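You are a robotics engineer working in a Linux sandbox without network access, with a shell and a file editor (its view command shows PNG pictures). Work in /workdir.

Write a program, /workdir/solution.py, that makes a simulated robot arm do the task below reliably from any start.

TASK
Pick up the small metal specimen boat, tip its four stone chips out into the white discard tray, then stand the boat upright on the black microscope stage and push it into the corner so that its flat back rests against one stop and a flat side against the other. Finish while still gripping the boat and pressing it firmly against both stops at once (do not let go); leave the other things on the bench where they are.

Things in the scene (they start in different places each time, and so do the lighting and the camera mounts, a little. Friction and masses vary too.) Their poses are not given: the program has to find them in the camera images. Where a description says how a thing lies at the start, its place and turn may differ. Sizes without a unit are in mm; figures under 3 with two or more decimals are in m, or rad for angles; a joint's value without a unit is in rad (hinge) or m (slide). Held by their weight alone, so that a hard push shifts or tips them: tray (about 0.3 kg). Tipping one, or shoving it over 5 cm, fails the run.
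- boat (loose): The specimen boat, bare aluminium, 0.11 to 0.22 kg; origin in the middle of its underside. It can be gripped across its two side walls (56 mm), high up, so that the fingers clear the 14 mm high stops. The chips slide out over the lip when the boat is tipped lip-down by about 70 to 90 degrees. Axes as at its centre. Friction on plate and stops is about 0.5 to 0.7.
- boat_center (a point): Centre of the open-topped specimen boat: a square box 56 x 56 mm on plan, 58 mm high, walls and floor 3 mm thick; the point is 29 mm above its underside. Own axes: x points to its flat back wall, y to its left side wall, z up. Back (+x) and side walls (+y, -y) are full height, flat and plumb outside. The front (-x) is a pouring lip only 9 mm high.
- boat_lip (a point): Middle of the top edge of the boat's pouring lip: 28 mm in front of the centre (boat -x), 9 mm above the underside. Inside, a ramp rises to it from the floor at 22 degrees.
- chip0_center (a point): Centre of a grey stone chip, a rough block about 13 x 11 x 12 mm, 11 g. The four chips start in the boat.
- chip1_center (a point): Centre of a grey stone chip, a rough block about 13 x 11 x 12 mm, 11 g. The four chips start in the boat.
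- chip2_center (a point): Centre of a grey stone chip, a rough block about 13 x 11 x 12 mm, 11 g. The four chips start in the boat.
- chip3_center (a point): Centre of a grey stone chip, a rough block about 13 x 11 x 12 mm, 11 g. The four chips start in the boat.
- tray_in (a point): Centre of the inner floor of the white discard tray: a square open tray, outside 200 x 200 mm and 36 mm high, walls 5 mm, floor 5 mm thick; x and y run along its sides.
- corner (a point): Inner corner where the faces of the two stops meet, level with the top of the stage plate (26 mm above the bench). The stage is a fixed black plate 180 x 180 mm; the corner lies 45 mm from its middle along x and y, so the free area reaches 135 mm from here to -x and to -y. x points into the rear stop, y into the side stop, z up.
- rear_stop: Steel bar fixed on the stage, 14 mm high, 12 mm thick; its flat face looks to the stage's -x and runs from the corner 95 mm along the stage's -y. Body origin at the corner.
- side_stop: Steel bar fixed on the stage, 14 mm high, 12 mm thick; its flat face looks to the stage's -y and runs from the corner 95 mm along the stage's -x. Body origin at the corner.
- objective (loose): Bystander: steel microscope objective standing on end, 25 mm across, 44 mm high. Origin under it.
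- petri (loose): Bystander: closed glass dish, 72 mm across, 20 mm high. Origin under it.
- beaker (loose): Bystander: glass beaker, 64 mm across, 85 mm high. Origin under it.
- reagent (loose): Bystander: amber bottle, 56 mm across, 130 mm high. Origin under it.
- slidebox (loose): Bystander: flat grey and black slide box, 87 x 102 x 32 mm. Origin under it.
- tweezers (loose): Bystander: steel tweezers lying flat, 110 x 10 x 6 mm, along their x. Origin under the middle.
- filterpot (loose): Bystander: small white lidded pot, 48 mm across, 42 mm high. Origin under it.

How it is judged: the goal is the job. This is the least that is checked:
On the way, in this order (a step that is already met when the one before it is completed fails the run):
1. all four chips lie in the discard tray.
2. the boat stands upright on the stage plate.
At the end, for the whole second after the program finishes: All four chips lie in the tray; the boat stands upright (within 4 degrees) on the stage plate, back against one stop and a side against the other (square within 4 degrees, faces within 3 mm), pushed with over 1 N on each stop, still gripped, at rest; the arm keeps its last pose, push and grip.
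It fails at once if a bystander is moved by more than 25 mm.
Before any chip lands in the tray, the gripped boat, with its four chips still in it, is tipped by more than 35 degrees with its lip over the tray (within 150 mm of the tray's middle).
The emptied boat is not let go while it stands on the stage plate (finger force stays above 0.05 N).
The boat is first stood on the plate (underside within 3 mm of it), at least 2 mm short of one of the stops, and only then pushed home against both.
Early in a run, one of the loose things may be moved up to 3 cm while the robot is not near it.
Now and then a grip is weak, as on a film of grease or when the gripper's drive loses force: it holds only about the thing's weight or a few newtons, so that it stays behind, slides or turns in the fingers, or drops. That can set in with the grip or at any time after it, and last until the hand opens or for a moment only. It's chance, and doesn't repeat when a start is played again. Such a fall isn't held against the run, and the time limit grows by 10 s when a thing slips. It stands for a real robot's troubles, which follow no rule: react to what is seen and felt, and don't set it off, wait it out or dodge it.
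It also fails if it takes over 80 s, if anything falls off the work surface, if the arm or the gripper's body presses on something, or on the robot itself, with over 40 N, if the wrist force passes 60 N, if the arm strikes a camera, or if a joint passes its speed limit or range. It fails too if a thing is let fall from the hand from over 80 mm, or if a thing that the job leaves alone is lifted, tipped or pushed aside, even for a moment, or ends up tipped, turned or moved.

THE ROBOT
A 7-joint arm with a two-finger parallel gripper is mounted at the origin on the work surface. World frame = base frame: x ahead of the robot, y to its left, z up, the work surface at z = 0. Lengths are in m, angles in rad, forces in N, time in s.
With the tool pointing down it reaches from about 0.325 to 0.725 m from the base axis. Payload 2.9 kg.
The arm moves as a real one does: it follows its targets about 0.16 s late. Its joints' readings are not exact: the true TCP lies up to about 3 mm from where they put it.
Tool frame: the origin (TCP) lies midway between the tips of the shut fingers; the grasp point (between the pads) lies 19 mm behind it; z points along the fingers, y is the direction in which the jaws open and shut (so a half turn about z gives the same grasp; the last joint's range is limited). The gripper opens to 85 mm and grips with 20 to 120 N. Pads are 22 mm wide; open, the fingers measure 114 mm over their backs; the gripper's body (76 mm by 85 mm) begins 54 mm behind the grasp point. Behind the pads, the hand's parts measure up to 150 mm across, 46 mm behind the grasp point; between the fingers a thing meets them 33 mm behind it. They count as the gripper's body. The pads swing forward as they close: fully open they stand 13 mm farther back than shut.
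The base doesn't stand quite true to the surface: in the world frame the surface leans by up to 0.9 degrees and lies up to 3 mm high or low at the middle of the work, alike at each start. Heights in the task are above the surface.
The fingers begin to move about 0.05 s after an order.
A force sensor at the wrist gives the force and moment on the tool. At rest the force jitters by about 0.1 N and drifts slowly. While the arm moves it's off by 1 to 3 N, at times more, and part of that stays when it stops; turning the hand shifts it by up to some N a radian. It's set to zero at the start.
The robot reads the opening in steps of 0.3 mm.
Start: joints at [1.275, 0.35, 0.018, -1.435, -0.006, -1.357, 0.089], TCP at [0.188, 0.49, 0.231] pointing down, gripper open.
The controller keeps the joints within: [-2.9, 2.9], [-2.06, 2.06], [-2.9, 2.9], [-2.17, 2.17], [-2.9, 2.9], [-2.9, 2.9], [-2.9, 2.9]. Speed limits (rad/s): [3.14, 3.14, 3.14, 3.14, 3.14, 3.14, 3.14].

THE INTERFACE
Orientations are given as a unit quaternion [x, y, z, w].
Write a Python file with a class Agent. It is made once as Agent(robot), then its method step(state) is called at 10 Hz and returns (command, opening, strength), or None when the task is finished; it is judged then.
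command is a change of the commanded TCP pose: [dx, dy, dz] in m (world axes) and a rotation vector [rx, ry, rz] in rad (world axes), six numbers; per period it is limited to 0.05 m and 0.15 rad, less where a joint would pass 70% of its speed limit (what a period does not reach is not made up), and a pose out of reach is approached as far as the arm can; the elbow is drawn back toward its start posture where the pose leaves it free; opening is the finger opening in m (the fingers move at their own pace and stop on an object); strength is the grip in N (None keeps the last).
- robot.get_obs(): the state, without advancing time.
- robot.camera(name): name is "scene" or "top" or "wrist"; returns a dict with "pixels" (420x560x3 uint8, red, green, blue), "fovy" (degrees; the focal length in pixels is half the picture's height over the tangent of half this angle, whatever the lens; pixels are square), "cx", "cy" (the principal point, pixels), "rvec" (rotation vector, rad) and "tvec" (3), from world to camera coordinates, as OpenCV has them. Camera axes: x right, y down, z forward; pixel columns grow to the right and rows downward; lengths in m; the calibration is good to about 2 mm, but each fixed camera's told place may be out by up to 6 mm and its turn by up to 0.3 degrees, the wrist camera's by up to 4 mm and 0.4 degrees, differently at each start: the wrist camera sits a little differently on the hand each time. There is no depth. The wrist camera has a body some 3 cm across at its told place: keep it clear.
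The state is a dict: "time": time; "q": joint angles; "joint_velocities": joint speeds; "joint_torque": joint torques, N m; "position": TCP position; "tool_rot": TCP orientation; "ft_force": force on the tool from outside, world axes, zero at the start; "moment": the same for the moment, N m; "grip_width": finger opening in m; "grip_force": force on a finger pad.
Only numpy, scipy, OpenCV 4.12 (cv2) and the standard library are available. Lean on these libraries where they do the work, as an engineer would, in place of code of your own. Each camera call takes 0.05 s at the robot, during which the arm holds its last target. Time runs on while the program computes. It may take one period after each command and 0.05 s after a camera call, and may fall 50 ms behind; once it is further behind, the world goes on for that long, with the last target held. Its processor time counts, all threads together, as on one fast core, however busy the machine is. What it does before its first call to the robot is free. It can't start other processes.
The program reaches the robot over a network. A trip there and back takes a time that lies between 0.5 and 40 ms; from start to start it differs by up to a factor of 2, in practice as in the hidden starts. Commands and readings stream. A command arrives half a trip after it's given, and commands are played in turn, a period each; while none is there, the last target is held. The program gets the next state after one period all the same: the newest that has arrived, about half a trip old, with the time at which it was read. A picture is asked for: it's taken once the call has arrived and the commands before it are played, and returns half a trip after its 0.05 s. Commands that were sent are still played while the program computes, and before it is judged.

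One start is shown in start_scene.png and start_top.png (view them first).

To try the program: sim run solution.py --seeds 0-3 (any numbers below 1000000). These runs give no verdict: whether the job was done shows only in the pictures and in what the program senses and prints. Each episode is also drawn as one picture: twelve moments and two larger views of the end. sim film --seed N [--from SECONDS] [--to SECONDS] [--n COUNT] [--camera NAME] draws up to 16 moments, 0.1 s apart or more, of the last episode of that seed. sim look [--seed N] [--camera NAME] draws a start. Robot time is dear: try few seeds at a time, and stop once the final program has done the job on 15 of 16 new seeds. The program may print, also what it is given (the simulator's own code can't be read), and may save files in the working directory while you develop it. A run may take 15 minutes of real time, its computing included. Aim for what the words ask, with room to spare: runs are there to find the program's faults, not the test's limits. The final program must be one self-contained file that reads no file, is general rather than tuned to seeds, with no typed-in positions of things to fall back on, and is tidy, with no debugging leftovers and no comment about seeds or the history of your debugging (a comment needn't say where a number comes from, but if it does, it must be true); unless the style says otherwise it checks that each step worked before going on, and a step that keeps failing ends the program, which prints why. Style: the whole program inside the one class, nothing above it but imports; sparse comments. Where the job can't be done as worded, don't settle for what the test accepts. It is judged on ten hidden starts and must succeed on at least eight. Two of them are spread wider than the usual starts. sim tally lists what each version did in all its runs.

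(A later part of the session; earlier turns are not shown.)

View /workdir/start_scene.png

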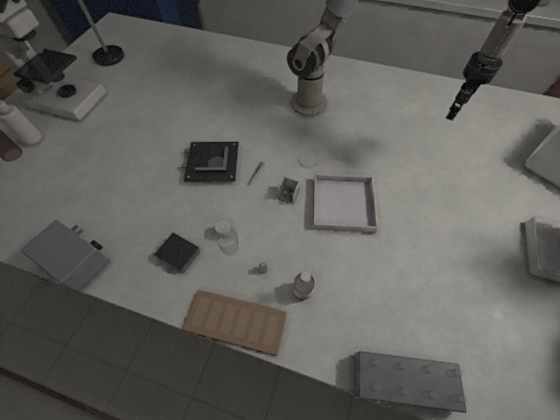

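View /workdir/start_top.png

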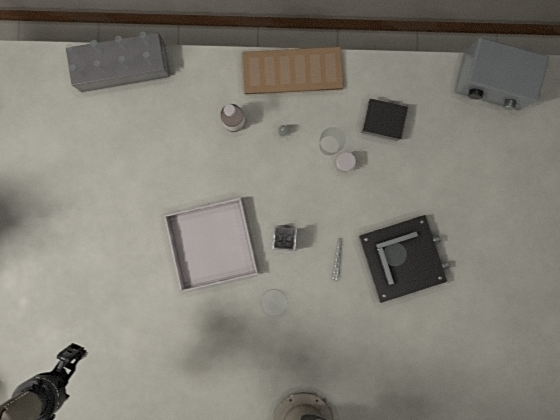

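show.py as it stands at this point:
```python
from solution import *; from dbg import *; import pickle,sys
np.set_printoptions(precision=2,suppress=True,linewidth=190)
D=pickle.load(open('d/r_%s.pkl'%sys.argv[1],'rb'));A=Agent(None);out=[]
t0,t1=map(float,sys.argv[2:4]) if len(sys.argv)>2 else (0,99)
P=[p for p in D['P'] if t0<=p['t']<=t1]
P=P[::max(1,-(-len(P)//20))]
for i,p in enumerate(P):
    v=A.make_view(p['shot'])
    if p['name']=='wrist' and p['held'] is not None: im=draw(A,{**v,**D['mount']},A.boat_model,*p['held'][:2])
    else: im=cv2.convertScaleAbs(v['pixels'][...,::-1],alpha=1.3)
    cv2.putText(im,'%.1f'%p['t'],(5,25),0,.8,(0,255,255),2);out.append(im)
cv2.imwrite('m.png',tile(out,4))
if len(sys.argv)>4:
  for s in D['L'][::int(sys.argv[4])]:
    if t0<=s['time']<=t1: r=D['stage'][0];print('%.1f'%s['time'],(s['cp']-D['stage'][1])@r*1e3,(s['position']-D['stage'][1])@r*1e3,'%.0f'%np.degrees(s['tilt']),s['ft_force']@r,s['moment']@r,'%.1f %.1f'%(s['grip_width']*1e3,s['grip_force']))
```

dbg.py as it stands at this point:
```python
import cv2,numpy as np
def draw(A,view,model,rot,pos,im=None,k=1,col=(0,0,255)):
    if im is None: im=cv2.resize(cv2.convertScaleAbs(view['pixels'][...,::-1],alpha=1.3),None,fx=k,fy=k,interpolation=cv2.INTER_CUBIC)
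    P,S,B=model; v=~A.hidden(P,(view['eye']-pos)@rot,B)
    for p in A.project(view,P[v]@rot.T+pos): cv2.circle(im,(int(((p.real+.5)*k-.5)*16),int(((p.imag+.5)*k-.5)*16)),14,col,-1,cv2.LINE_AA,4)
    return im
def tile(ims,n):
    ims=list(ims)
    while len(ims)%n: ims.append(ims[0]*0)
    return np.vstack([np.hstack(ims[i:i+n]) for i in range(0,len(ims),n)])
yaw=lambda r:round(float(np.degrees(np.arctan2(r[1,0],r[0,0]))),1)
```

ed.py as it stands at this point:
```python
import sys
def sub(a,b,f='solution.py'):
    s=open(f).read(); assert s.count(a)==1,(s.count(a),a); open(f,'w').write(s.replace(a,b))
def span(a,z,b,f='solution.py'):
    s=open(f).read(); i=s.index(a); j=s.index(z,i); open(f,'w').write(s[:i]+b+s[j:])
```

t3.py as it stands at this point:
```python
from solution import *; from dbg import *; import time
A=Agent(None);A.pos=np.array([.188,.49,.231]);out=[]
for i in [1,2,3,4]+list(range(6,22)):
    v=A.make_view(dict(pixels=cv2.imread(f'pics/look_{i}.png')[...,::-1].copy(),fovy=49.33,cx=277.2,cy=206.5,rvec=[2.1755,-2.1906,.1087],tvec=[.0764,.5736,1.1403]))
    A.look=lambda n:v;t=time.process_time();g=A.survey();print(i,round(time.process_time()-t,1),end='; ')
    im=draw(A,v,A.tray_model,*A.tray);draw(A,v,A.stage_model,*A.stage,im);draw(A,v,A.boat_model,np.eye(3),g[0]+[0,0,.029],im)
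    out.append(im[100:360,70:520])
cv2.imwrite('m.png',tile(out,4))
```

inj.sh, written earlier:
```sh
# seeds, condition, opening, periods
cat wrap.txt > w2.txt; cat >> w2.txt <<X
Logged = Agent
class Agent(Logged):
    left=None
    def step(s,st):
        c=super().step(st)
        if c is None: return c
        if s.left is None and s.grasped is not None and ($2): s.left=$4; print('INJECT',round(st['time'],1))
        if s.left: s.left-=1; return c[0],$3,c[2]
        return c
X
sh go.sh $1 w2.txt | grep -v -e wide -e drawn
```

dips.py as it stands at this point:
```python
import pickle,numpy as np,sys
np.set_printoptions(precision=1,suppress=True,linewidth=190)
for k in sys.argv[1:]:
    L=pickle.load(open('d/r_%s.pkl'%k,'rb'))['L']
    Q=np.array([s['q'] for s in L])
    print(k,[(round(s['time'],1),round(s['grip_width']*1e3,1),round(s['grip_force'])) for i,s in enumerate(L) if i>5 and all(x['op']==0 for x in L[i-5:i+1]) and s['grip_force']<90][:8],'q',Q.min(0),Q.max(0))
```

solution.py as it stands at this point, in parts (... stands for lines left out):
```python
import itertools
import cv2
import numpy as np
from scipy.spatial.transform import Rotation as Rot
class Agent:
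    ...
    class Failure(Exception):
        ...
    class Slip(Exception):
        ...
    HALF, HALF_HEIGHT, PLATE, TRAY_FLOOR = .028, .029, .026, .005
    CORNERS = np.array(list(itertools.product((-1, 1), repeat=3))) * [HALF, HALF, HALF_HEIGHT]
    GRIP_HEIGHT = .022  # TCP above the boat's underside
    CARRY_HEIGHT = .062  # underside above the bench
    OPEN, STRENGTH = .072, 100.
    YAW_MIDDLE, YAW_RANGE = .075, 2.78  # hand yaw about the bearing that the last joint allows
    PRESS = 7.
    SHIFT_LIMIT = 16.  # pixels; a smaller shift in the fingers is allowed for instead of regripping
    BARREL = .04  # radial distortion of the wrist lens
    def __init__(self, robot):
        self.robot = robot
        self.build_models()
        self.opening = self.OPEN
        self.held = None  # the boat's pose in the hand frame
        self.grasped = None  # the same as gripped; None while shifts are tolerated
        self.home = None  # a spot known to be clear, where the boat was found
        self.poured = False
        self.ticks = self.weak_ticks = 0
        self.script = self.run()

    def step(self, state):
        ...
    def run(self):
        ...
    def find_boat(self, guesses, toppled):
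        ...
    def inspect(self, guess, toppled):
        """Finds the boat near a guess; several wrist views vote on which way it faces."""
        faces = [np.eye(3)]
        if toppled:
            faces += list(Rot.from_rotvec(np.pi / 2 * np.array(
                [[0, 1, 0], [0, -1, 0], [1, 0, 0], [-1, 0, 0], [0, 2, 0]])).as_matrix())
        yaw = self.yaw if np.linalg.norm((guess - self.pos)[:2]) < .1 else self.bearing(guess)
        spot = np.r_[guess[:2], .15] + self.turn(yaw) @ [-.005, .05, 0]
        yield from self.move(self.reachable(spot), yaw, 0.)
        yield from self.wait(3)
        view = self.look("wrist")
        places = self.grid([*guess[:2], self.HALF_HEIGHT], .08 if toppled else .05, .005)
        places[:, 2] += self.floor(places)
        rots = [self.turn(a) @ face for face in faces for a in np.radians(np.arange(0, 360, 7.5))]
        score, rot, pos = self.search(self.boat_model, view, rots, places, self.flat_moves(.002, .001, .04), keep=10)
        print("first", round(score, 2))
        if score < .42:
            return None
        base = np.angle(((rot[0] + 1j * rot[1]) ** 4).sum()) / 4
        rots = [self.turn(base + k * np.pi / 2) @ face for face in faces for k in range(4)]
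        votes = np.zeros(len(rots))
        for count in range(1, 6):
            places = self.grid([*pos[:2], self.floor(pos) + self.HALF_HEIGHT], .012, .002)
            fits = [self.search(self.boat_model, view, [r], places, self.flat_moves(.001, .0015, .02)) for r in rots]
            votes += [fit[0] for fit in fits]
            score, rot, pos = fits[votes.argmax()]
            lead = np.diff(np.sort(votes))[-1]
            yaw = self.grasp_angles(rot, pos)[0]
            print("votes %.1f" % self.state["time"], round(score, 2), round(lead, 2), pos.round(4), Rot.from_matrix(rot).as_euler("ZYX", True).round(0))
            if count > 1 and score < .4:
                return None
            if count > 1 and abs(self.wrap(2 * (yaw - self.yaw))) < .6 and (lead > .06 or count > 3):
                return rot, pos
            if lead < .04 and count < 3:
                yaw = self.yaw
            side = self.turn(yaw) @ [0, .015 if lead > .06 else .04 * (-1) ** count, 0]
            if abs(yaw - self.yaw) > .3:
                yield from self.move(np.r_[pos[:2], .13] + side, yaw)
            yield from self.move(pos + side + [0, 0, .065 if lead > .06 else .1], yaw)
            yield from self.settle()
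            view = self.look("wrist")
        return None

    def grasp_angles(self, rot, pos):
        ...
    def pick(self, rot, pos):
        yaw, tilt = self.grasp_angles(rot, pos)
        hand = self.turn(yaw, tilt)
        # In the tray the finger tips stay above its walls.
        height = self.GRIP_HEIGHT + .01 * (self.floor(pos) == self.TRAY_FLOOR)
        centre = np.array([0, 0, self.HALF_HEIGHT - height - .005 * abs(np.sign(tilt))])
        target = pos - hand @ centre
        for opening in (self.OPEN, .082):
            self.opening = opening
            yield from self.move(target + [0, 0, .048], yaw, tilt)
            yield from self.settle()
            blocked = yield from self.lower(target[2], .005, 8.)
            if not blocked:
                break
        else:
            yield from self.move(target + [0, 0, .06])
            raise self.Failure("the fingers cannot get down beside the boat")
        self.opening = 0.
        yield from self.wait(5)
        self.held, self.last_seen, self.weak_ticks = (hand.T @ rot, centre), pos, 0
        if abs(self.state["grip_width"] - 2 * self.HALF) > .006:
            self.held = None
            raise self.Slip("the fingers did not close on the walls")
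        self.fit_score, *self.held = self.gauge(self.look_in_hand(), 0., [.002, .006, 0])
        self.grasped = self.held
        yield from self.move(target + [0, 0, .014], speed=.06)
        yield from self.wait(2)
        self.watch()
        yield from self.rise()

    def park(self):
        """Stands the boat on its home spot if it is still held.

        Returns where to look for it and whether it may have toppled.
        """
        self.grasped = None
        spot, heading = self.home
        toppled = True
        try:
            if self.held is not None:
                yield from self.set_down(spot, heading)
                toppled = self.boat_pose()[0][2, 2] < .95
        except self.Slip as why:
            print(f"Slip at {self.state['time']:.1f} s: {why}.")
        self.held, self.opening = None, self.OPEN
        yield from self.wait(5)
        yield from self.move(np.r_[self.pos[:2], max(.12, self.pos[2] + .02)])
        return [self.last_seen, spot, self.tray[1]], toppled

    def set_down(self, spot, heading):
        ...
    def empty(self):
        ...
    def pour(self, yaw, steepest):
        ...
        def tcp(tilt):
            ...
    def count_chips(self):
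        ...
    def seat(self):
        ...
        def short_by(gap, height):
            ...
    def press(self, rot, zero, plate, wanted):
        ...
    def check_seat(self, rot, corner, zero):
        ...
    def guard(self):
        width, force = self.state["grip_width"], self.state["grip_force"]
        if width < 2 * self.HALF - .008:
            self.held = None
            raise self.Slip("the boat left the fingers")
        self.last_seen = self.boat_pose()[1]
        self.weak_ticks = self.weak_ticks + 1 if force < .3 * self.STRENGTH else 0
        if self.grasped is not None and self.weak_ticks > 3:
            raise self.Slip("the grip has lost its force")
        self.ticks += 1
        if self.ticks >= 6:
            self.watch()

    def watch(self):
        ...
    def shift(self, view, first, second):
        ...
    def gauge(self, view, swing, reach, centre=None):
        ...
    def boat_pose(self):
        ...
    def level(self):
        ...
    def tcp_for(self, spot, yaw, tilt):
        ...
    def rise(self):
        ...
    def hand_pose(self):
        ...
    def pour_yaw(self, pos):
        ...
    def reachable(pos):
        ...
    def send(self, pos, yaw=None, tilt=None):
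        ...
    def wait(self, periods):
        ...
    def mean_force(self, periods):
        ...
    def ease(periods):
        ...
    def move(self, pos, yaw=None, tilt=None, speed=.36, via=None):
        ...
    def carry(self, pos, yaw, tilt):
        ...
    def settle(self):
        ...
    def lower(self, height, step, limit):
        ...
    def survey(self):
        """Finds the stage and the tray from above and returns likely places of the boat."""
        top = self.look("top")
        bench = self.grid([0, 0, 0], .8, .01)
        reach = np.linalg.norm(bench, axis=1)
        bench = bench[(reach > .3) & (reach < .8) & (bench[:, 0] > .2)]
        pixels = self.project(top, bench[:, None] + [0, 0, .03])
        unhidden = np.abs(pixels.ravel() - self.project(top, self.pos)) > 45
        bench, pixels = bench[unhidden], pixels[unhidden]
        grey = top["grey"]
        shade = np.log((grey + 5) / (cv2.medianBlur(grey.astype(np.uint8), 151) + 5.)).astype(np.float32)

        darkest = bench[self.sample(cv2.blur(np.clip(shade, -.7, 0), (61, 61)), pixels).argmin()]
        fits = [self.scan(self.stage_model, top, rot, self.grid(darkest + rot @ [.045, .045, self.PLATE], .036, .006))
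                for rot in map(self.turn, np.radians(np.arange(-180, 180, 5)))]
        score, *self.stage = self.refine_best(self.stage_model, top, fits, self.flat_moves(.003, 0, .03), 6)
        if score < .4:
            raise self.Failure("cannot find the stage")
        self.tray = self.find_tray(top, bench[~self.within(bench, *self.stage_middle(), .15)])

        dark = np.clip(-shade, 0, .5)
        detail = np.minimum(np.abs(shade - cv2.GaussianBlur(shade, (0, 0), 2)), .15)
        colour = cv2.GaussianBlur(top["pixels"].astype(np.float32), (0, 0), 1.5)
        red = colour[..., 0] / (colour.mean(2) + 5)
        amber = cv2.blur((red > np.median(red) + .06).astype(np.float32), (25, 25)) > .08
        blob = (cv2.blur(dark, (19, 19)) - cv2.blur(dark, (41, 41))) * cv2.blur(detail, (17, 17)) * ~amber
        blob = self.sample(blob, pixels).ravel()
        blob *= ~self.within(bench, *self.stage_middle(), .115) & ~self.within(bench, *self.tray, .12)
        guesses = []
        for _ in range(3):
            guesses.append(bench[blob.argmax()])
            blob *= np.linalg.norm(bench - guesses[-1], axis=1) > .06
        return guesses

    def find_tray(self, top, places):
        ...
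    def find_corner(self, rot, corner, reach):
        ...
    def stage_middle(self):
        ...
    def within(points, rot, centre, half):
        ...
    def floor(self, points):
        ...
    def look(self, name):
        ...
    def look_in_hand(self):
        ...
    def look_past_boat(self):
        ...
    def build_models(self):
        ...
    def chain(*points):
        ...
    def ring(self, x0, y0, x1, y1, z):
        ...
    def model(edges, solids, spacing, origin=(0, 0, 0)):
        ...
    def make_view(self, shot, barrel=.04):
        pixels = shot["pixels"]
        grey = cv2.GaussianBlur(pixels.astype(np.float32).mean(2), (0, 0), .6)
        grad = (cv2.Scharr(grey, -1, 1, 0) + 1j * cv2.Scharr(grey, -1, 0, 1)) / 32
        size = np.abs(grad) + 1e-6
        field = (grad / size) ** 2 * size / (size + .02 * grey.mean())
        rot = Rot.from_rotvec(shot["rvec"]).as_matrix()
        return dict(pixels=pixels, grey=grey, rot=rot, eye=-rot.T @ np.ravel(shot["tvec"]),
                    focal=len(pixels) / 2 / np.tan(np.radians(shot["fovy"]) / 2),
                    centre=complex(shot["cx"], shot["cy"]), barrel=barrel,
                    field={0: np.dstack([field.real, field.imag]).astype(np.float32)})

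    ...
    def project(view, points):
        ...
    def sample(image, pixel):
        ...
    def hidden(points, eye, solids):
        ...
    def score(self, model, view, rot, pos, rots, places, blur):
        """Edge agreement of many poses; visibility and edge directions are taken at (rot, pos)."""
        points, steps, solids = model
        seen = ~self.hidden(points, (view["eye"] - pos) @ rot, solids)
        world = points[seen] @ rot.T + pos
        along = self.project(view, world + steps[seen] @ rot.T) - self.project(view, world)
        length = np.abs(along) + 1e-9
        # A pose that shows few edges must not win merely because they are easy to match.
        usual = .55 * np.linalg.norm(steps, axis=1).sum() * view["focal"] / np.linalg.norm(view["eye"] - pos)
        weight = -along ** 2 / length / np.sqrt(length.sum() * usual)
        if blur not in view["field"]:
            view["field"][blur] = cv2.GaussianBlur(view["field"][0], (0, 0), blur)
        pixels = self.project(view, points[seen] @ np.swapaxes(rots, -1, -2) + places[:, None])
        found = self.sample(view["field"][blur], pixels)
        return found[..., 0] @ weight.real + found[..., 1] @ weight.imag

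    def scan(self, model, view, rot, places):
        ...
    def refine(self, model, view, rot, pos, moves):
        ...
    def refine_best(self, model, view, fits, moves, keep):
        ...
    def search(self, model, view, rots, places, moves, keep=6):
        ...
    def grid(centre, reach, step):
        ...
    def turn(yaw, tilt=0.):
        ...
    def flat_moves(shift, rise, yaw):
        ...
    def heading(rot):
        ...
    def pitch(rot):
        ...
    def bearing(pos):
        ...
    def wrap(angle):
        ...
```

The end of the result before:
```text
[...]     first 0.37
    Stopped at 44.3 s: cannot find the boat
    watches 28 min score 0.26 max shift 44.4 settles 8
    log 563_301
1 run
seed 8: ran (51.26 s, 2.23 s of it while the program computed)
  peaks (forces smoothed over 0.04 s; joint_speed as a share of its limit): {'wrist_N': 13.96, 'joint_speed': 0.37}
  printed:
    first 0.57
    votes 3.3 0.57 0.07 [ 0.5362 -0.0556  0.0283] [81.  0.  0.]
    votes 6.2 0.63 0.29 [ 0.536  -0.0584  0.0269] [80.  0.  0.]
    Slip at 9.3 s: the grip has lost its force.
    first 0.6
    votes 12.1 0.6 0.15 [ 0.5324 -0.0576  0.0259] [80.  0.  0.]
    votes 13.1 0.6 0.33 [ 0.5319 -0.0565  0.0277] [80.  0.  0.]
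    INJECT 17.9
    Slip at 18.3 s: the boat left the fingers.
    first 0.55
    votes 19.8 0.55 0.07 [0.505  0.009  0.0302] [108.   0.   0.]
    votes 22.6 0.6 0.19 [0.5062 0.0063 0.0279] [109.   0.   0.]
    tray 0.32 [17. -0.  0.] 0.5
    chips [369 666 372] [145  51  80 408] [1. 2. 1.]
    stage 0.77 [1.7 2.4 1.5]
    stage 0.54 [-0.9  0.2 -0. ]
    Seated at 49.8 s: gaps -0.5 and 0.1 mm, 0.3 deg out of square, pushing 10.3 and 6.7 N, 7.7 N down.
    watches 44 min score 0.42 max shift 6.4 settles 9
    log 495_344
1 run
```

```bash
cd /workdir; python3 dips.py 563_301 495_344; python3 show.py 563_301 16 45; sed -n '/seed 7: ran/,/seed 8: ran/p' all.txt | awk '/INJECT/{f=1} f' | head -50
```

View /workdir/m.png

```text
563_301 [(10.4, 55.8, 10), (17.2, 57.9, 0), (17.3, 63.9, 0), (17.6, 60.6, 0)] q [-0.6  0.3 -0.3 -1.8 -0.3 -1.4 -2.4] [ 1.3  0.9  0.6 -1.4  1.  -0.9  1. ]
495_344 [(9.0, 55.8, 25), (9.1, 55.8, 11), (9.2, 55.8, 10), (9.3, 55.8, 9), (17.4, 55.8, 15), (18.0, 57.9, 0), (18.1, 63.9, 0), (18.2, 60.6, 0)] q [-0.6  0.2 -0.4 -1.8 -0.  -1.4 -2.4] [ 1.3  1.1  0.8 -1.1  1.1 -0.8  0.1]
    INJECT 17.1
    wide 0.16 0.28
    held 17.3 0.28 24.8 [ -6.9   1.  -29.2] 44.4
    Slip at 17.3 s: the boat shifted in the fingers.
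    wide 0.26 0.26
    held 17.3 0.26 31.2 [-15.6   1.  -33.2] None
    Slip at 17.7 s: the boat left the fingers.
    first 0.63
    votes 20.7 0.62 0.04 [0.3892 0.3972 0.0291] [ 24.   0. -90.]
    settle 23.3 [-1.9  1.7 -0.8] [0.03 0.01 0.16]
    settle 23.7 [ 2.2 -1.2  0.1] [ 0.05 -0.15 -0.18]
    settle 24.1 [-0.1 -0.3  0.1] [-0.05  0.03  0.01]
    votes 24.1 0.6 0.02 [0.3899 0.3972 0.0266] [-156.    0.   90.]
    settle 25.5 [-0.6 -0.3  0.1] [-0.09  0.05  0.07]
    votes 25.5 0.62 0.1 [0.3901 0.3964 0.026 ] [ 24.   0. -90.]
    settle 26.9 [-0.3 -0.5 -0.3] [-0.22  0.06  0.  ]
    held 29.3 0.37 -68.4 [  0.1   0.5 -10.9] 0.4
    wide 0.30 0.34
    held 29.5 0.30 -68.0 [  0.1   0.5 -11.4] 1.3
    held 30.2 0.33 -68.5 [ -0.2   0.5 -11.3] 0.4
    The boat needs another grip: setting it down.
    held 30.6 0.35 -68.5 [ -0.    0.5 -11. ] None
    held 31.3 0.33 -66.4 [  0.    0.5 -13. ] None
    held 31.9 0.31 -68.5 [  0.8   0.5 -11.1] None
    held 32.6 0.37 -68.7 [  0.4   0.5 -11.4] None
    wide 0.28 0.30
    held 33.3 0.28 -67.6 [ -0.8   0.5 -15.9] None
    wide 0.28 0.30
    held 33.7 0.28 -68.4 [ -0.9   0.5 -15.4] None
    held 34.4 0.28 -67.6 [ -1.8   0.5 -19. ] None
    held 35.1 0.30 -67.6 [ -1.    0.5 -17.7] None
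    held 35.8 0.33 -67.6 [ -1.    0.5 -17.8] None
    held 36.4 0.28 -67.1 [ -1.6   0.5 -20.2] None
    held 37.1 0.30 -67.7 [ -0.9   0.5 -17.4] None
    first 0.39
    first 0.42
    first 0.37
    Stopped at 44.3 s: cannot find the boat
    log 563_301
seed 7 drawn, picture: /workdir/pics/film_16_7.png
1 run
seed 8: ran (51.26 s, 2.23 s of it while the program computed)
```

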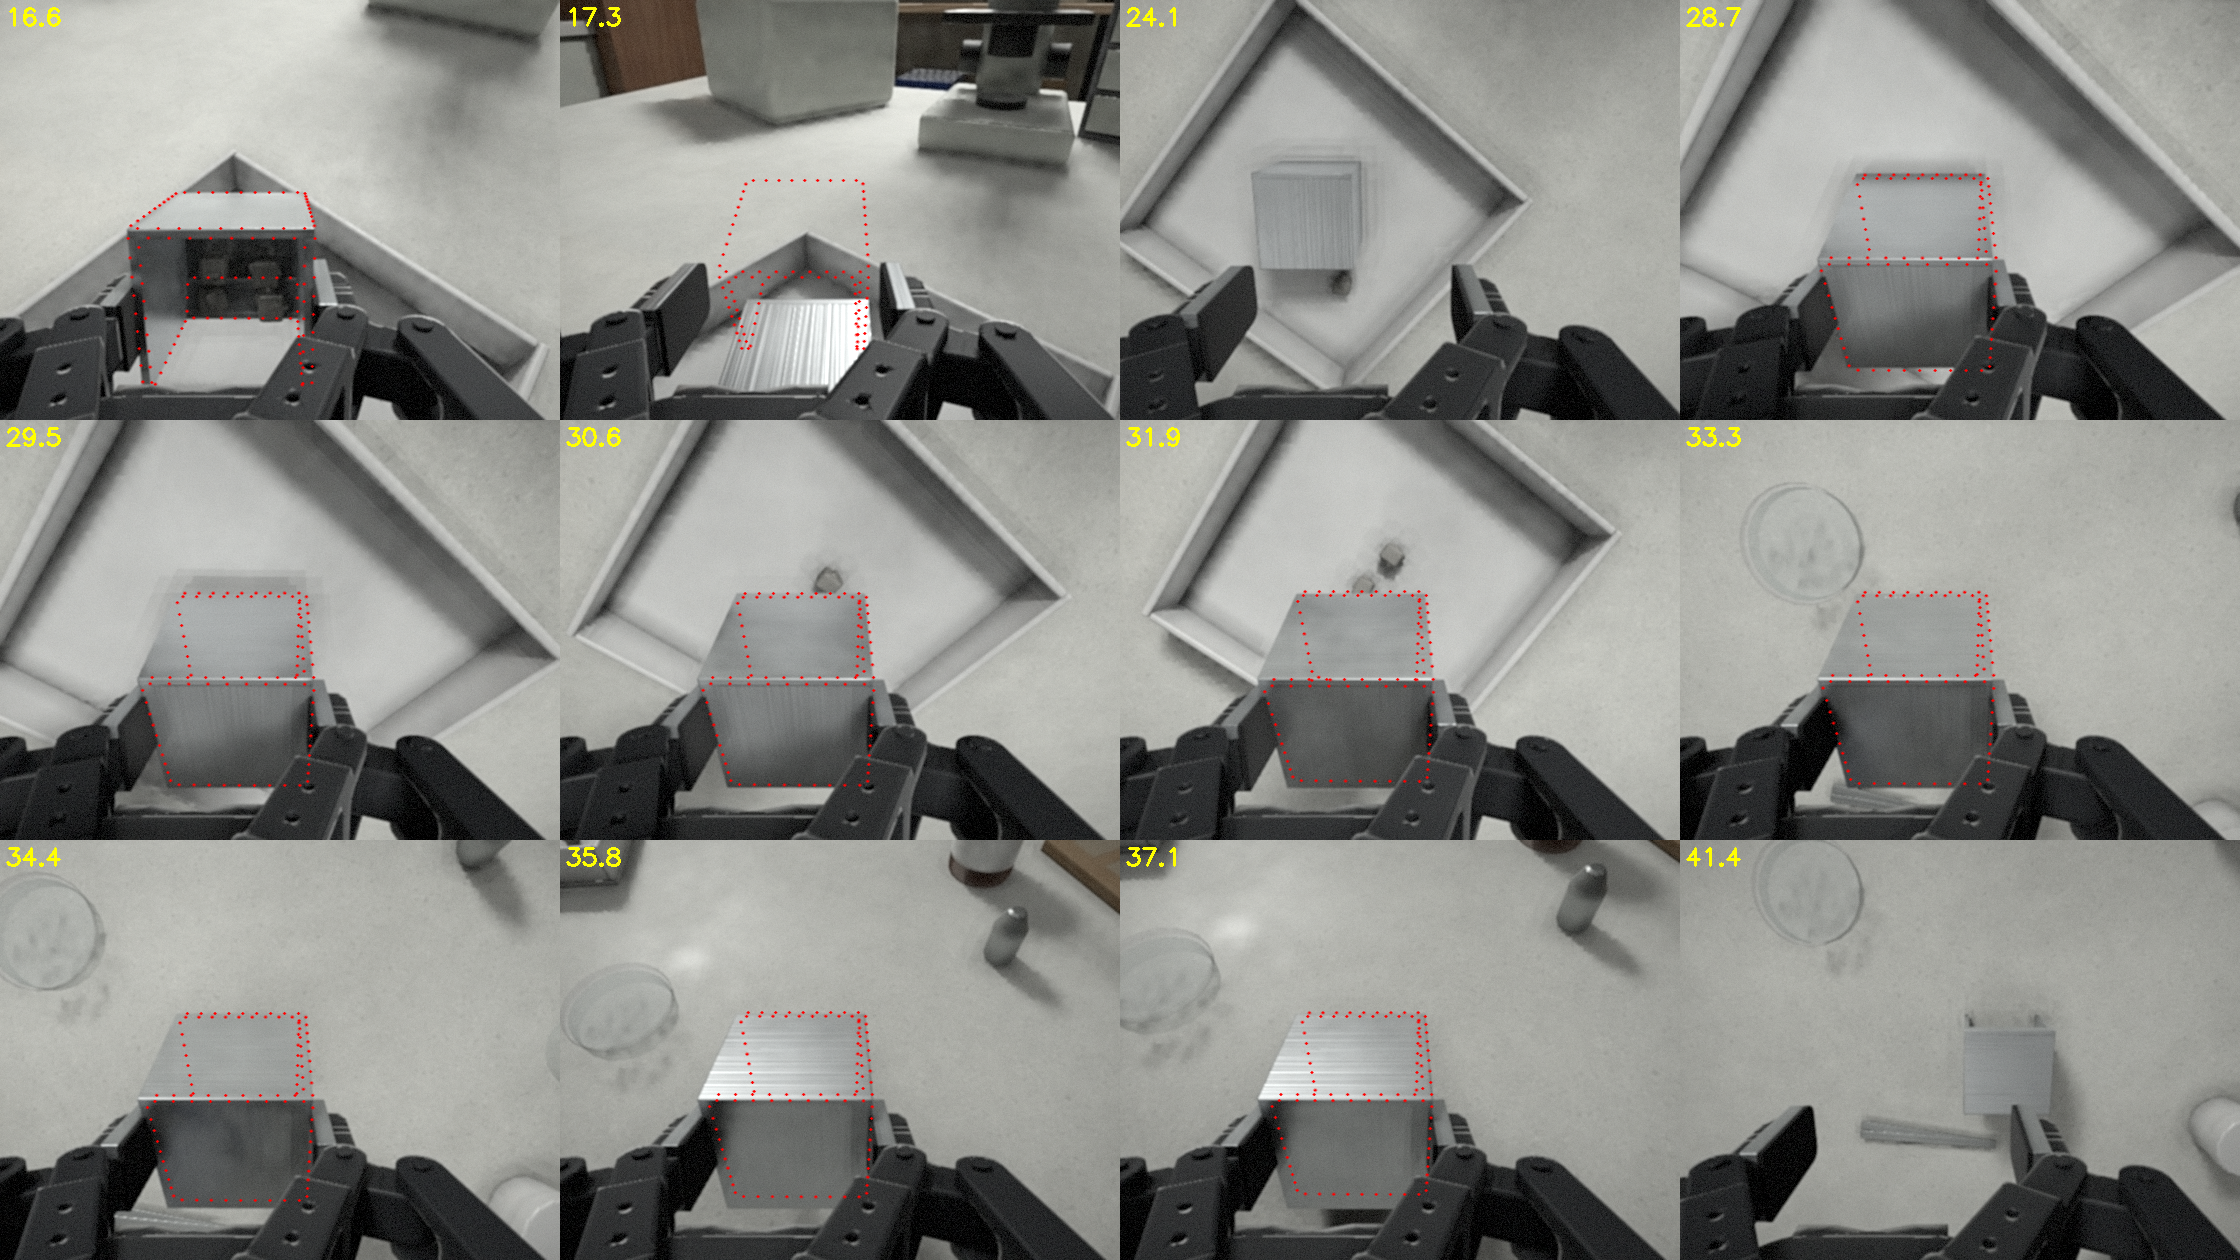

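```bash
cd /workdir; cat > t11.py <<'E'
from dbg import *; import pickle,sys,glob
from scipy.spatial.transform import Rotation as Rot
np.set_printoptions(precision=2,suppress=True,linewidth=190)
src=open('solution.py').read()
faces=[np.eye(3)]+list(Rot.from_rotvec(np.pi / 2 * np.array([[0, 1, 0], [0, -1, 0], [1, 0, 0], [-1, 0, 0], [0, 2, 0]])).as_matrix())
D=pickle.load(open('d/r_563_301.pkl','rb'));print([round(p['t'],1) for p in D['P'] if p['t']>37]);
yw=[s['yaw'] for s in D['L'] if s['time']<17][-1];print(np.degrees(yw),np.degrees(D['L'][-1]['yaw']))
out=[]
for tau,e in (('.02',.5),('.02',.75),('.05',.5),('.05',.75)):
  ns={};exec(src.replace('.02 * grey',tau+' * grey').replace('np.sqrt(length.sum() * usual)','(length.sum()**%f * usual**%f)'%(e,1-e)),ns);A=ns['Agent'](None);print(tau,e)
  for k,ts,pos,y,fi in (('563_301',(20.7,24.1,25.5),[.39,.397,.03],114,2),('494_292',(15.4,18.2),[.603,-.101,.028],140,0),('521_249',(3.7,7.4),[.638,-.008,.028],-85,0)):
    D=pickle.load(open('d/r_%s.pkl'%k,'rb'))
    for t in ts:
        v=A.make_view(min(D['P'],key=lambda p:abs(p['t']-t))['shot'])
        F=[A.search(A.boat_model,v,[A.turn(np.radians(y+90*j))@f],A.grid(pos,.012,.002),A.flat_moves(.001,.0015,.02)) for f in faces for j in range(4)]
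        S=np.array([f[0] for f in F]).reshape(6,4)
        print('  ',k,t,'true %.2f best other %.2f'%(S[fi,0],np.delete(S.ravel(),fi*4).max()),'same axis',S[[0,1,2,5],0])
        if k=='563_301' and (tau,e)==('.02',.5): out+=[draw(A,v,A.boat_model,*F[i][1:]) for i in (fi*4,S.argmax())]
cv2.imwrite('m.png',tile(out,2))
E
OMP_NUM_THREADS=1 python3 t11.py
```

View /workdir/m.png

```text
[37.1, 40.0, 41.4, 44.3]
114.28854811409153 44.87275732777033
.02 0.5
   563_301 20.7 true 0.51 best other 0.64 same axis [0.43 0.3  0.51 0.46]
   563_301 24.1 true 0.48 best other 0.61 same axis [0.4  0.42 0.48 0.42]
   563_301 25.5 true 0.52 best other 0.62 same axis [0.4  0.34 0.52 0.48]
   494_292 15.4 true 0.60 best other 0.56 same axis [0.6  0.49 0.44 0.4 ]
   494_292 18.2 true 0.59 best other 0.48 same axis [0.59 0.41 0.38 0.41]
   521_249 3.7 true 0.57 best other 0.55 same axis [0.57 0.49 0.5  0.46]
   521_249 7.4 true 0.56 best other 0.49 same axis [0.56 0.36 0.38 0.36]
.02 0.75
   563_301 20.7 true 0.56 best other 0.63 same axis [0.43 0.29 0.56 0.49]
   563_301 24.1 true 0.53 best other 0.60 same axis [0.39 0.41 0.53 0.46]
   563_301 25.5 true 0.61 best other 0.65 same axis [0.41 0.34 0.61 0.54]
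   494_292 15.4 true 0.60 best other 0.59 same axis [0.6  0.5  0.51 0.48]
   494_292 18.2 true 0.59 best other 0.50 same axis [0.59 0.42 0.43 0.48]
   521_249 3.7 true 0.58 best other 0.58 same axis [0.58 0.51 0.56 0.54]
   521_249 7.4 true 0.56 best other 0.52 same axis [0.56 0.35 0.45 0.41]
.05 0.5
   563_301 20.7 true 0.39 best other 0.49 same axis [0.34 0.22 0.39 0.36]
   563_301 24.1 true 0.34 best other 0.44 same axis [0.27 0.29 0.34 0.3 ]
   563_301 25.5 true 0.41 best other 0.48 same axis [0.3  0.27 0.41 0.38]
   494_292 15.4 true 0.47 best other 0.44 same axis [0.47 0.38 0.35 0.32]
   494_292 18.2 true 0.48 best other 0.38 same axis [0.48 0.32 0.31 0.35]
   521_249 3.7 true 0.43 best other 0.41 same axis [0.43 0.37 0.36 0.34]
   521_249 7.4 true 0.42 best other 0.38 same axis [0.42 0.27 0.3  0.29]
.05 0.75
   563_301 20.7 true 0.43 best other 0.49 same axis [0.33 0.22 0.43 0.39]
   563_301 24.1 true 0.38 best other 0.43 same axis [0.26 0.28 0.38 0.33]
   563_301 25.5 true 0.48 best other 0.51 same axis [0.31 0.26 0.48 0.44]
   494_292 15.4 true 0.48 best other 0.46 same axis [0.48 0.39 0.41 0.37]
   494_292 18.2 true 0.47 best other 0.41 same axis [0.47 0.32 0.34 0.41]
   521_249 3.7 true 0.44 best other 0.42 same axis [0.44 0.38 0.41 0.4 ]
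   521_249 7.4 true 0.43 best other 0.41 same axis [0.43 0.27 0.36 0.32]
```

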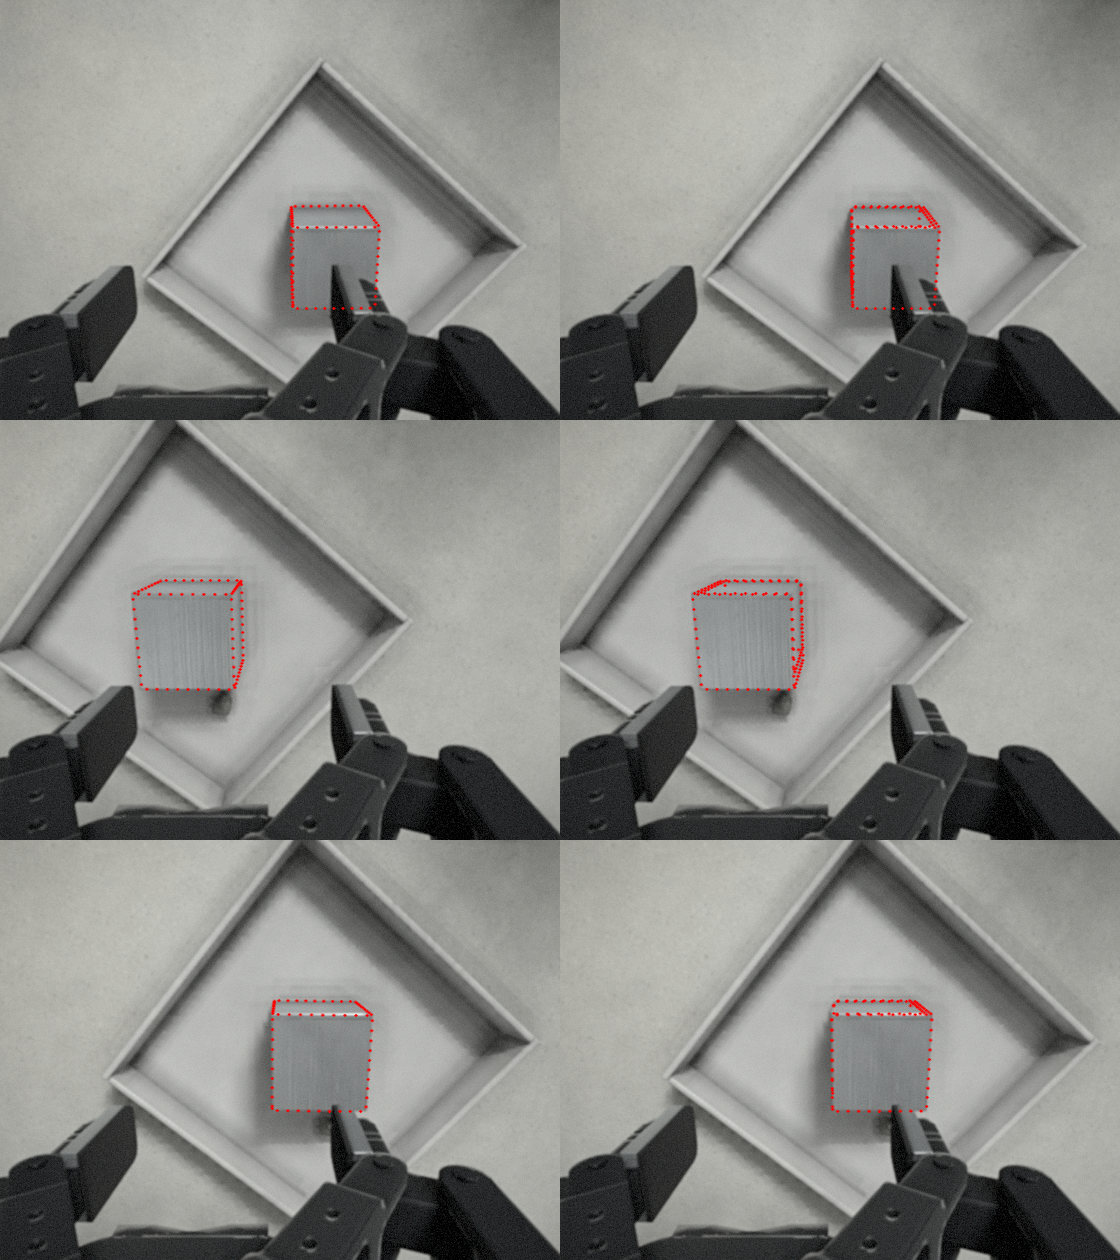

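```bash
cd /workdir; python3 - <<'E'
from ed import *
span('        along = self.project(view, world + steps','        if blur not in','''        pixels = self.project(view, world)
        along = self.project(view, world + steps[seen] @ rot.T) - pixels + 1e-9
        direction = along / np.abs(along)
        # Edges that nearly coincide in the picture share one vote.
        apart = (pixels[:, None] - pixels) / direction
        overlap = (np.maximum(0, 1 - np.abs(apart.real / along)) * np.maximum(0, 1 - np.abs(apart.imag) / 5)
                   * (direction[:, None] / direction).real ** 2)
        length = np.abs(along) / overlap.sum(1)
        # A pose that shows few edges must not win merely because they are easy to match.
        usual = .45 * np.linalg.norm(steps, axis=1).sum() * view["focal"] / np.linalg.norm(view["eye"] - pos)
        weight = -direction ** 2 * length / np.sqrt(length.sum() * usual)
''')
E
sed -i "s/(('.02',.5),('.02',.75),('.05',.5),('.05',.75))/(('.02',.5),('.02',.7),('.035',.5))/" t11.py; export OMP_NUM_THREADS=1; python3 t11.py; python3 t10.py; python3 t3.py
```

View /workdir/m.png

```text
[37.1, 40.0, 41.4, 44.3]
114.28854811409153 44.87275732777033
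.02 0.5
   563_301 20.7 true 0.51 best other 0.51 same axis [0.4  0.21 0.51 0.43]
   563_301 24.1 true 0.52 best other 0.56 same axis [0.43 0.39 0.52 0.46]
   563_301 25.5 true 0.57 best other 0.57 same axis [0.42 0.29 0.57 0.49]
   494_292 15.4 true 0.60 best other 0.59 same axis [0.6  0.52 0.48 0.45]
   494_292 18.2 true 0.64 best other 0.55 same axis [0.64 0.44 0.44 0.45]
   521_249 3.7 true 0.61 best other 0.56 same axis [0.61 0.53 0.47 0.51]
   521_249 7.4 true 0.61 best other 0.53 same axis [0.61 0.37 0.42 0.36]
.02 0.7
   563_301 20.7 true 0.55 best other 0.55 same axis [0.4  0.21 0.55 0.46]
   563_301 24.1 true 0.55 best other 0.59 same axis [0.42 0.38 0.55 0.48]
   563_301 25.5 true 0.63 best other 0.63 same axis [0.41 0.29 0.63 0.55]
   494_292 15.4 true 0.61 best other 0.58 same axis [0.61 0.52 0.54 0.49]
   494_292 18.2 true 0.63 best other 0.53 same axis [0.63 0.43 0.48 0.49]
   521_249 3.7 true 0.60 best other 0.56 same axis [0.6  0.53 0.51 0.56]
   521_249 7.4 true 0.59 best other 0.52 same axis [0.59 0.37 0.46 0.39]
.035 0.5
   563_301 20.7 true 0.43 best other 0.44 same axis [0.35 0.2  0.43 0.38]
   563_301 24.1 true 0.45 best other 0.47 same axis [0.35 0.31 0.45 0.38]
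   563_301 25.5 true 0.50 best other 0.50 same axis [0.36 0.25 0.5  0.44]
   494_292 15.4 true 0.53 best other 0.51 same axis [0.53 0.46 0.43 0.39]
   494_292 18.2 true 0.57 best other 0.48 same axis [0.57 0.38 0.39 0.4 ]
   521_249 3.7 true 0.52 best other 0.48 same axis [0.52 0.46 0.43 0.43]
   521_249 7.4 true 0.52 best other 0.45 same axis [0.52 0.33 0.38 0.32]
521_249 0.57/0.33/0.57@0 0.60/0.31/0.60@0 0.52/0.29/0.52@0 0.55/0.25/0.55@0 0.49/0.33/0.49@0 0.60/0.33/0.60@0 0.51/0.27/0.51@0 0.54/0.30/0.54@0 0.54/0.27/0.54@0 0.59/0.39/0.59@0 0.63/0.48/0.63@0 0.63/0.43/0.63@0 0.64/0.39/0.64@0 0.65/0.37/0.65@0 0.59/0.37/0.59@0
491_182 0.54/0.36/0.54@0 0.59/0.36/0.59@0 0.53/0.34/0.53@0 0.56/0.38/0.56@0 0.52/0.30/0.52@0 0.51/0.25/0.51@0 0.53/0.32/0.53@0 0.55/0.29/0.55@0 0.60/0.35/0.60@0 0.58/0.42/0.58@0 0.60/0.38/0.60@0 0.60/0.34/0.60@0 0.60/0.35/0.60@0 0.65/0.36/0.65@0 0.60/0.34/0.60@0
566_294 0.52/0.36/0.52@0 0.56/0.38/0.56@0 0.50/0.37/0.50@0 0.48/0.30/0.48@0 0.57/0.33/0.57@0 0.56/0.28/0.56@0 0.56/0.33/0.56@0
566_294 0.52/0.31/0.52@0 0.52/0.30/0.52@0 0.54/0.37/0.54@0 0.52/0.35/0.52@0 0.54/0.35/0.54@0 0.51/0.29/0.51@0 0.54/0.37/0.54@0 0.51/0.33/0.51@0 0.50/0.36/0.50@0 0.59/0.49/0.59@0 0.61/0.48/0.61@0 0.61/0.40/0.61@0 0.62/0.36/0.62@0 0.56/0.35/0.56@0
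630_320 0.54/0.33/0.54@0 0.52/0.36/0.52@0 0.53/0.38/0.53@0 0.47/0.36/0.47@0 0.50/0.30/0.50@0 0.56/0.34/0.56@0 0.53/0.38/0.53@0 0.52/0.32/0.52@0 0.57/0.37/0.57@0 0.56/0.50/0.56@0 0.59/0.40/0.59@0 0.59/0.39/0.60@0 0.54/0.36/0.56@5 0.56/0.35/0.58@5
504_266 0.58/0.35/0.58@0 0.57/0.35/0.57@0 0.58/0.34/0.58@0 0.54/0.36/0.54@0 0.57/0.33/0.57@0 0.59/0.31/0.59@0 0.58/0.31/0.58@0 0.61/0.44/0.61@0 0.62/0.43/0.62@0 0.61/0.40/0.52@43 0.61/0.37/0.52@9 0.58/0.36/0.58@0 0.59/0.35/0.59@0 0.59/0.35/0.60@0
494_292 15.4 0.60 lead upright 0.01 all 0.01
494_292 18.2 0.64 lead upright 0.15 all 0.09
494_292 23.2 0.64 lead upright 0.18 all 0.13
566_294 29.8 0.73 lead upright 0.11 all 0.11
566_294 34.8 0.58 lead upright 0.15 all 0.11
630_320 4 0.71 lead upright 0.10 all 0.10
630_320 7.3 0.66 lead upright 0.22 all 0.13
521_249 3.7 0.61 lead upright 0.04 all 0.04
521_249 7.4 0.61 lead upright 0.20 all 0.08
1 4.0; 2 3.8; 3 3.5; 4 3.3; 6 3.4; 7 3.5; 8 3.9; 9 3.5; 10 3.3; 11 2.8; 12 2.9; 13 2.6; 14 3.6; 15 3.4; 16 3.5; 17 3.3; 18 3.1; 19 3.0; 20 3.8; 21 3.4;
```

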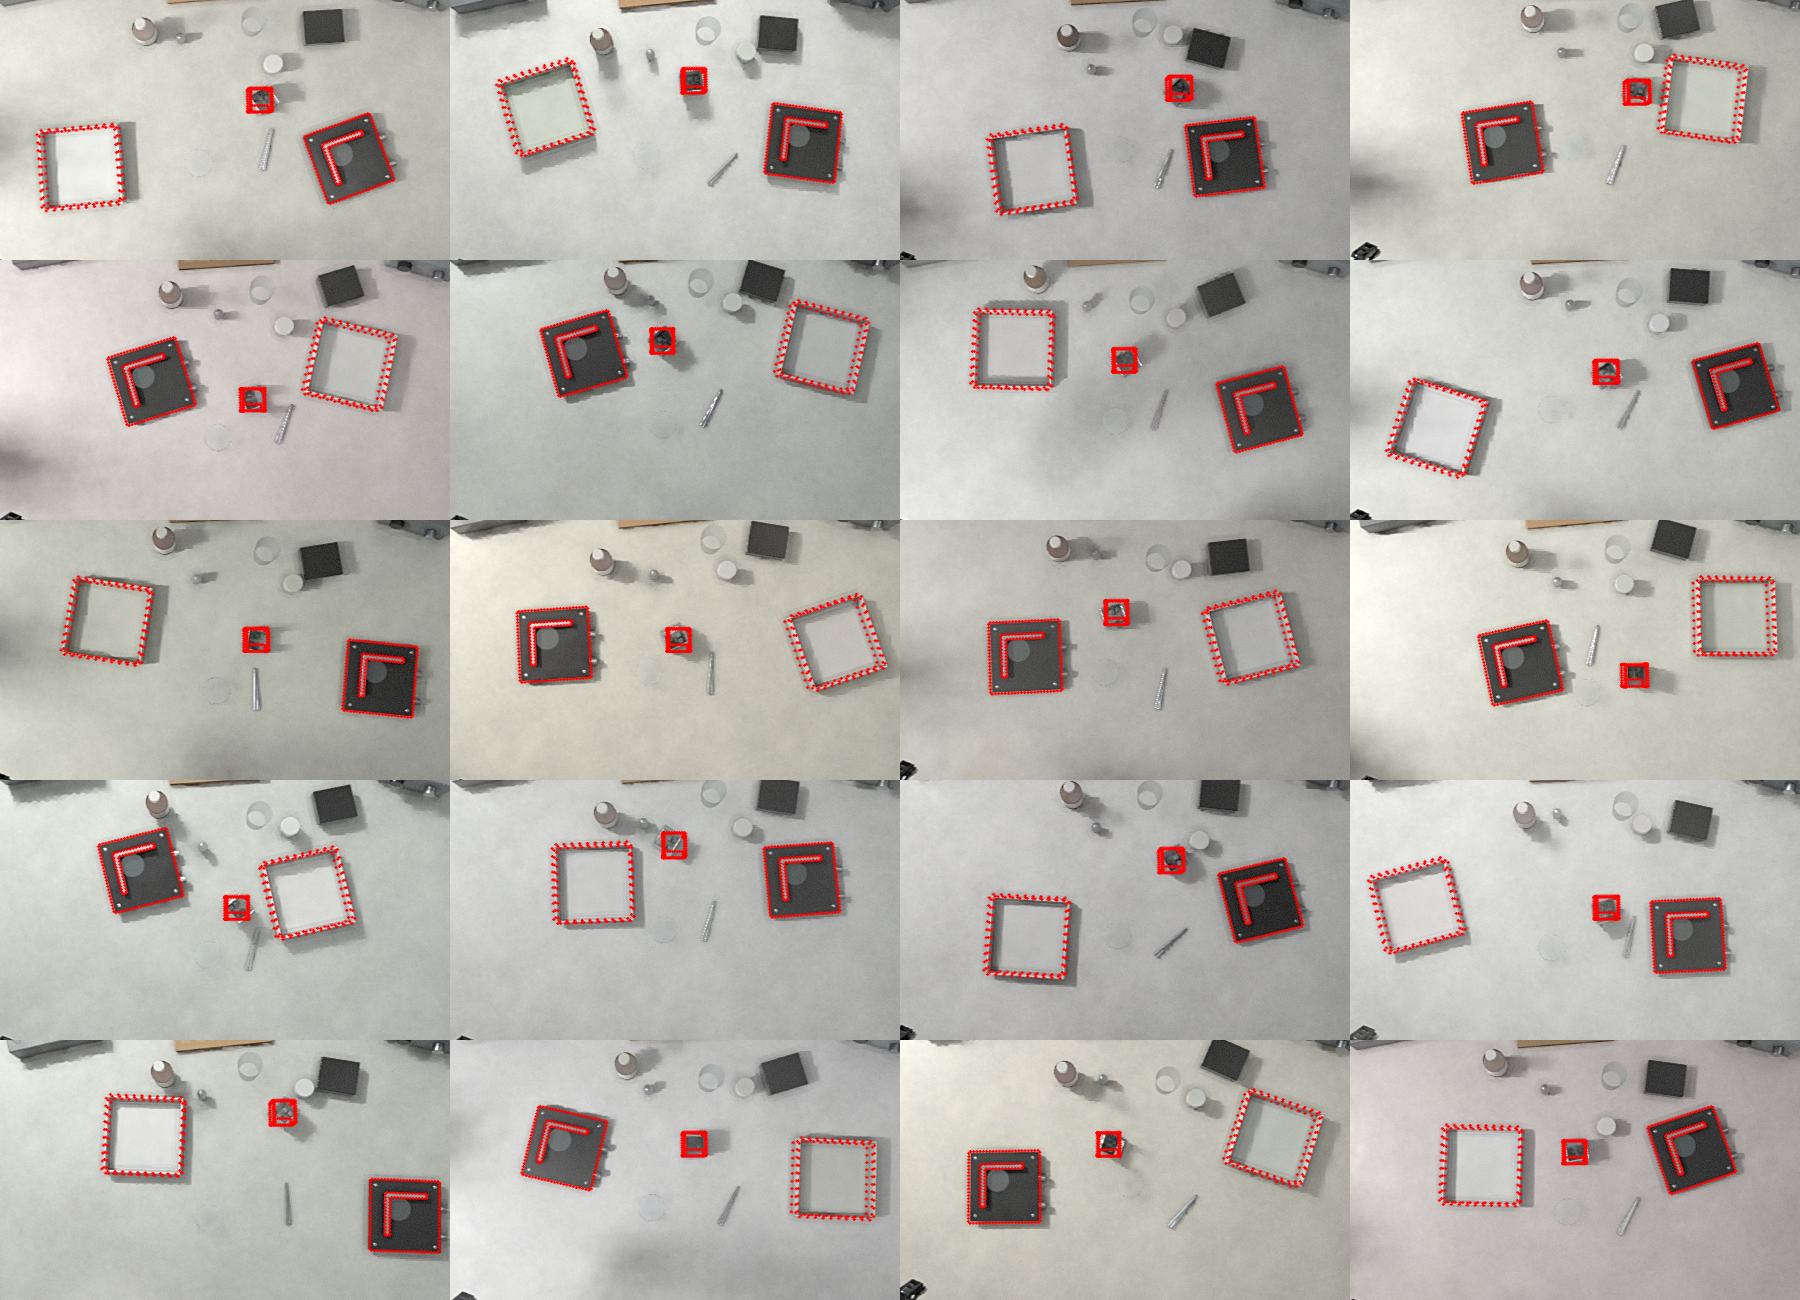

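```bash
cd /workdir; python3 - <<'E'
from ed import *
sub('        self.poured = False\n','        self.last_seen = None  # the boat\'s pose when it was last in the hand\n        self.poured = False\n')
sub('self.last_seen = self.boat_pose()[1]','self.last_seen = self.boat_pose()')
sub('return [self.last_seen, spot','return [self.last_seen[1], spot')
sub('self.weak_ticks = (hand.T @ rot, centre), pos, 0','self.weak_ticks = (hand.T @ rot, centre), (rot, pos), 0')
sub('''        votes = np.zeros(len(rots))
''','''        # A toppled boat looks much alike from several sides, but it mostly turns about the jaw axis.
        likely = [.06 * (toppled and r[:, 1] @ self.last_seen[0][:, 1] > .7) for r in rots]
        votes = np.zeros(len(rots))
''')
sub('votes += [fit[0] for fit in fits]','votes += np.add([fit[0] for fit in fits], likely)')
sub('@ [-.005, .05, 0]','@ [-.03 if toppled else -.01, .05, 0]')
sub('''        if score < .42:
            return None''','''        if score < .4:
            return None''')
E
sh inj.sh 7 's.tilt>1.3' .064 2; sh inj.sh 9 's.poured and np.linalg.norm(s.pos-s.stage[1])<.1' .064 2
```

```text
seed 7: ran (69.46 s, 3.83 s of it while the program computed)
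  peaks (forces smoothed over 0.04 s; joint_speed as a share of its limit): {'wrist_N': 20.2, 'joint_speed': 0.54}
  printed:
    /workdir/dev.py:63: UserWarning: Gimbal lock detected. Setting third angle to zero since it is not possible to uniquely determine all angles.
      rot, pos = yield from self.find_boat(guesses, toppled)
    first 0.61
    votes 3.2 0.61 0.13 [ 0.5523 -0.0238  0.0276] [-56.   0.   0.]
    votes 6.2 0.58 0.3 [ 0.5529 -0.0241  0.0263] [-56.   0.   0.]
    tray 0.29 [-0. -7.  0.] -1.0
    INJECT 17.1
    Slip at 17.2 s: the boat shifted in the fingers.
    Slip at 17.9 s: the boat left the fingers.
    first 0.54
    votes 20.8 0.54 0.05 [0.3862 0.387  0.0261] [123. -90.   0.]
    votes 25.4 0.61 0.13 [0.388  0.3874 0.0274] [124. -90.   0.]
    The boat needs another grip: setting it down.
    first 0.5
    votes 39.6 0.5 0.1 [ 0.5469 -0.0319  0.0279] [-110.    0.    0.]
    votes 45.4 0.51 0.25 [ 0.5491 -0.0324  0.0274] [-110.    0.    0.]
    tray 0.32 [-12.   3.   0.] -0.1
    chips [1428] [391 460] [6.]
    stage 0.87 [2.  2.4 2.2]
    stage 0.63 [-0.6 -0.3 -0.1]
    Seated at 68.0 s: gaps 0.0 and 0.2 mm, 0.8 deg out of square, pushing 7.9 and 7.3 N, 3.5 N down.
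    watches 57 min score 0.18 max shift 16.1 settles 14
    log 563_301
1 run
seed 9: stopped at 87.85 s: the program stopped with an error, or used up its computing time (87.85 s, 4.58 s of it while the program computed)
  peaks (forces smoothed over 0.04 s; joint_speed as a share of its limit): {'wrist_N': 13.82, 'joint_speed': 0.49}
  printed:
    Traceback (most recent call last):
      File "/workdir/dev.py", line 760, in step
        c=super().step(st)
      File "/workdir/dev.py", line 754, in step
        pickle.dump(dict(L=s.L,P=s.P,stage=s.stage,tray=s.tray,mount=s.mount,plan=getattr(s,"plan",None),dark=getattr(s,"dark",None)),open('d/r_%s.pkl'%k,'wb'))
        ~~~~~~~~~~~^^^^^^^^^^^^^^^^^^^^^^^^^^^^^^^^^^^^^^^^^^^^^^^^^^^^^^^^^^^^^^^^^^^^^^^^^^^^^^^^^^^^^^^^^^^^^^^^^^^^^^^^^^^^^^^^^^^^^^^^^^^^^^^^^^^^^^^^^^^^^
    OSError: [Errno 27] File too large
    first 0.62
    votes 3.2 0.63 0.05 [0.5479 0.0349 0.0291] [-156.    0.    0.]
    votes 5.0 0.61 0.19 [0.549  0.0347 0.0291] [-155.    0.    0.]
    The boat needs another grip: setting it down.
    first 0.59
    votes 13.4 0.59 0.1 [0.5499 0.0338 0.0284] [-157.    0.    0.]
    votes 15.1 0.71 0.25 [0.5504 0.0335 0.0286] [-157.    0.    0.]
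    The boat needs another grip: setting it down.
    first 0.61
    votes 23.6 0.6 0.09 [0.5517 0.031  0.0278] [-158.    0.    0.]
    votes 25.6 0.72 0.27 [0.5522 0.0308 0.0282] [-158.    0.    0.]
    The boat needs another grip: setting it down.
    first 0.58
    votes 35.6 0.58 0.1 [0.5492 0.0366 0.026 ] [-140.    0.    0.]
    votes 40.6 0.55 0.28 [0.5461 0.0384 0.0268] [-141.    0.    0.]
    tray 0.28 [-11.  -6.   0.] -1.1
    chips [806 795] [] [2. 2.]
    INJECT 60.0
    Slip at 60.4 s: the boat left the fingers.
    first 0.78
    votes 61.8 0.78 0.16 [0.5183 0.3544 0.0511] [1. 0. 0.]
    votes 65.6 0.81 0.29 [0.5184 0.3543 0.0507] [0. 0. 0.]
    The boat needs another grip: setting it down.
    first 0.59
    votes 76.8 0.59 0.13 [0.5493 0.0365 0.03  ] [-139.    0.    0.]
    votes 77.9 0.57 0.31 [0.549  0.0359 0.0298] [-140.    0.    0.]
    watches 60 min score 0.35 max shift 9.7 settles 22
    log 585_395
    watches 0 min score 0 max shift 0 settles 0
    log 585_395
    watches 0 min score 0 max shift 0 settles 0
    log 585_395
    watches 2 min score 0.43 max shift 3 settles 0
    log 585_395
    watches 2 min score 0.50 max shift 8.6 settles 0
    log 585_395
    Slip at 83.5 s: the boat shifted in the fingers.
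    watches 3 min score 0.62 max shift 16.2 settles 0
    log 585_395
    watches 2 min score 0.59 max shift 0 settles 0
    log 585_395
    watches 2 min score 0.47 max shift 0 settles 0
    log 585_395
    watches 1 min score 0.49 max shift 0 settles 0
    log 585_395
1 run
```

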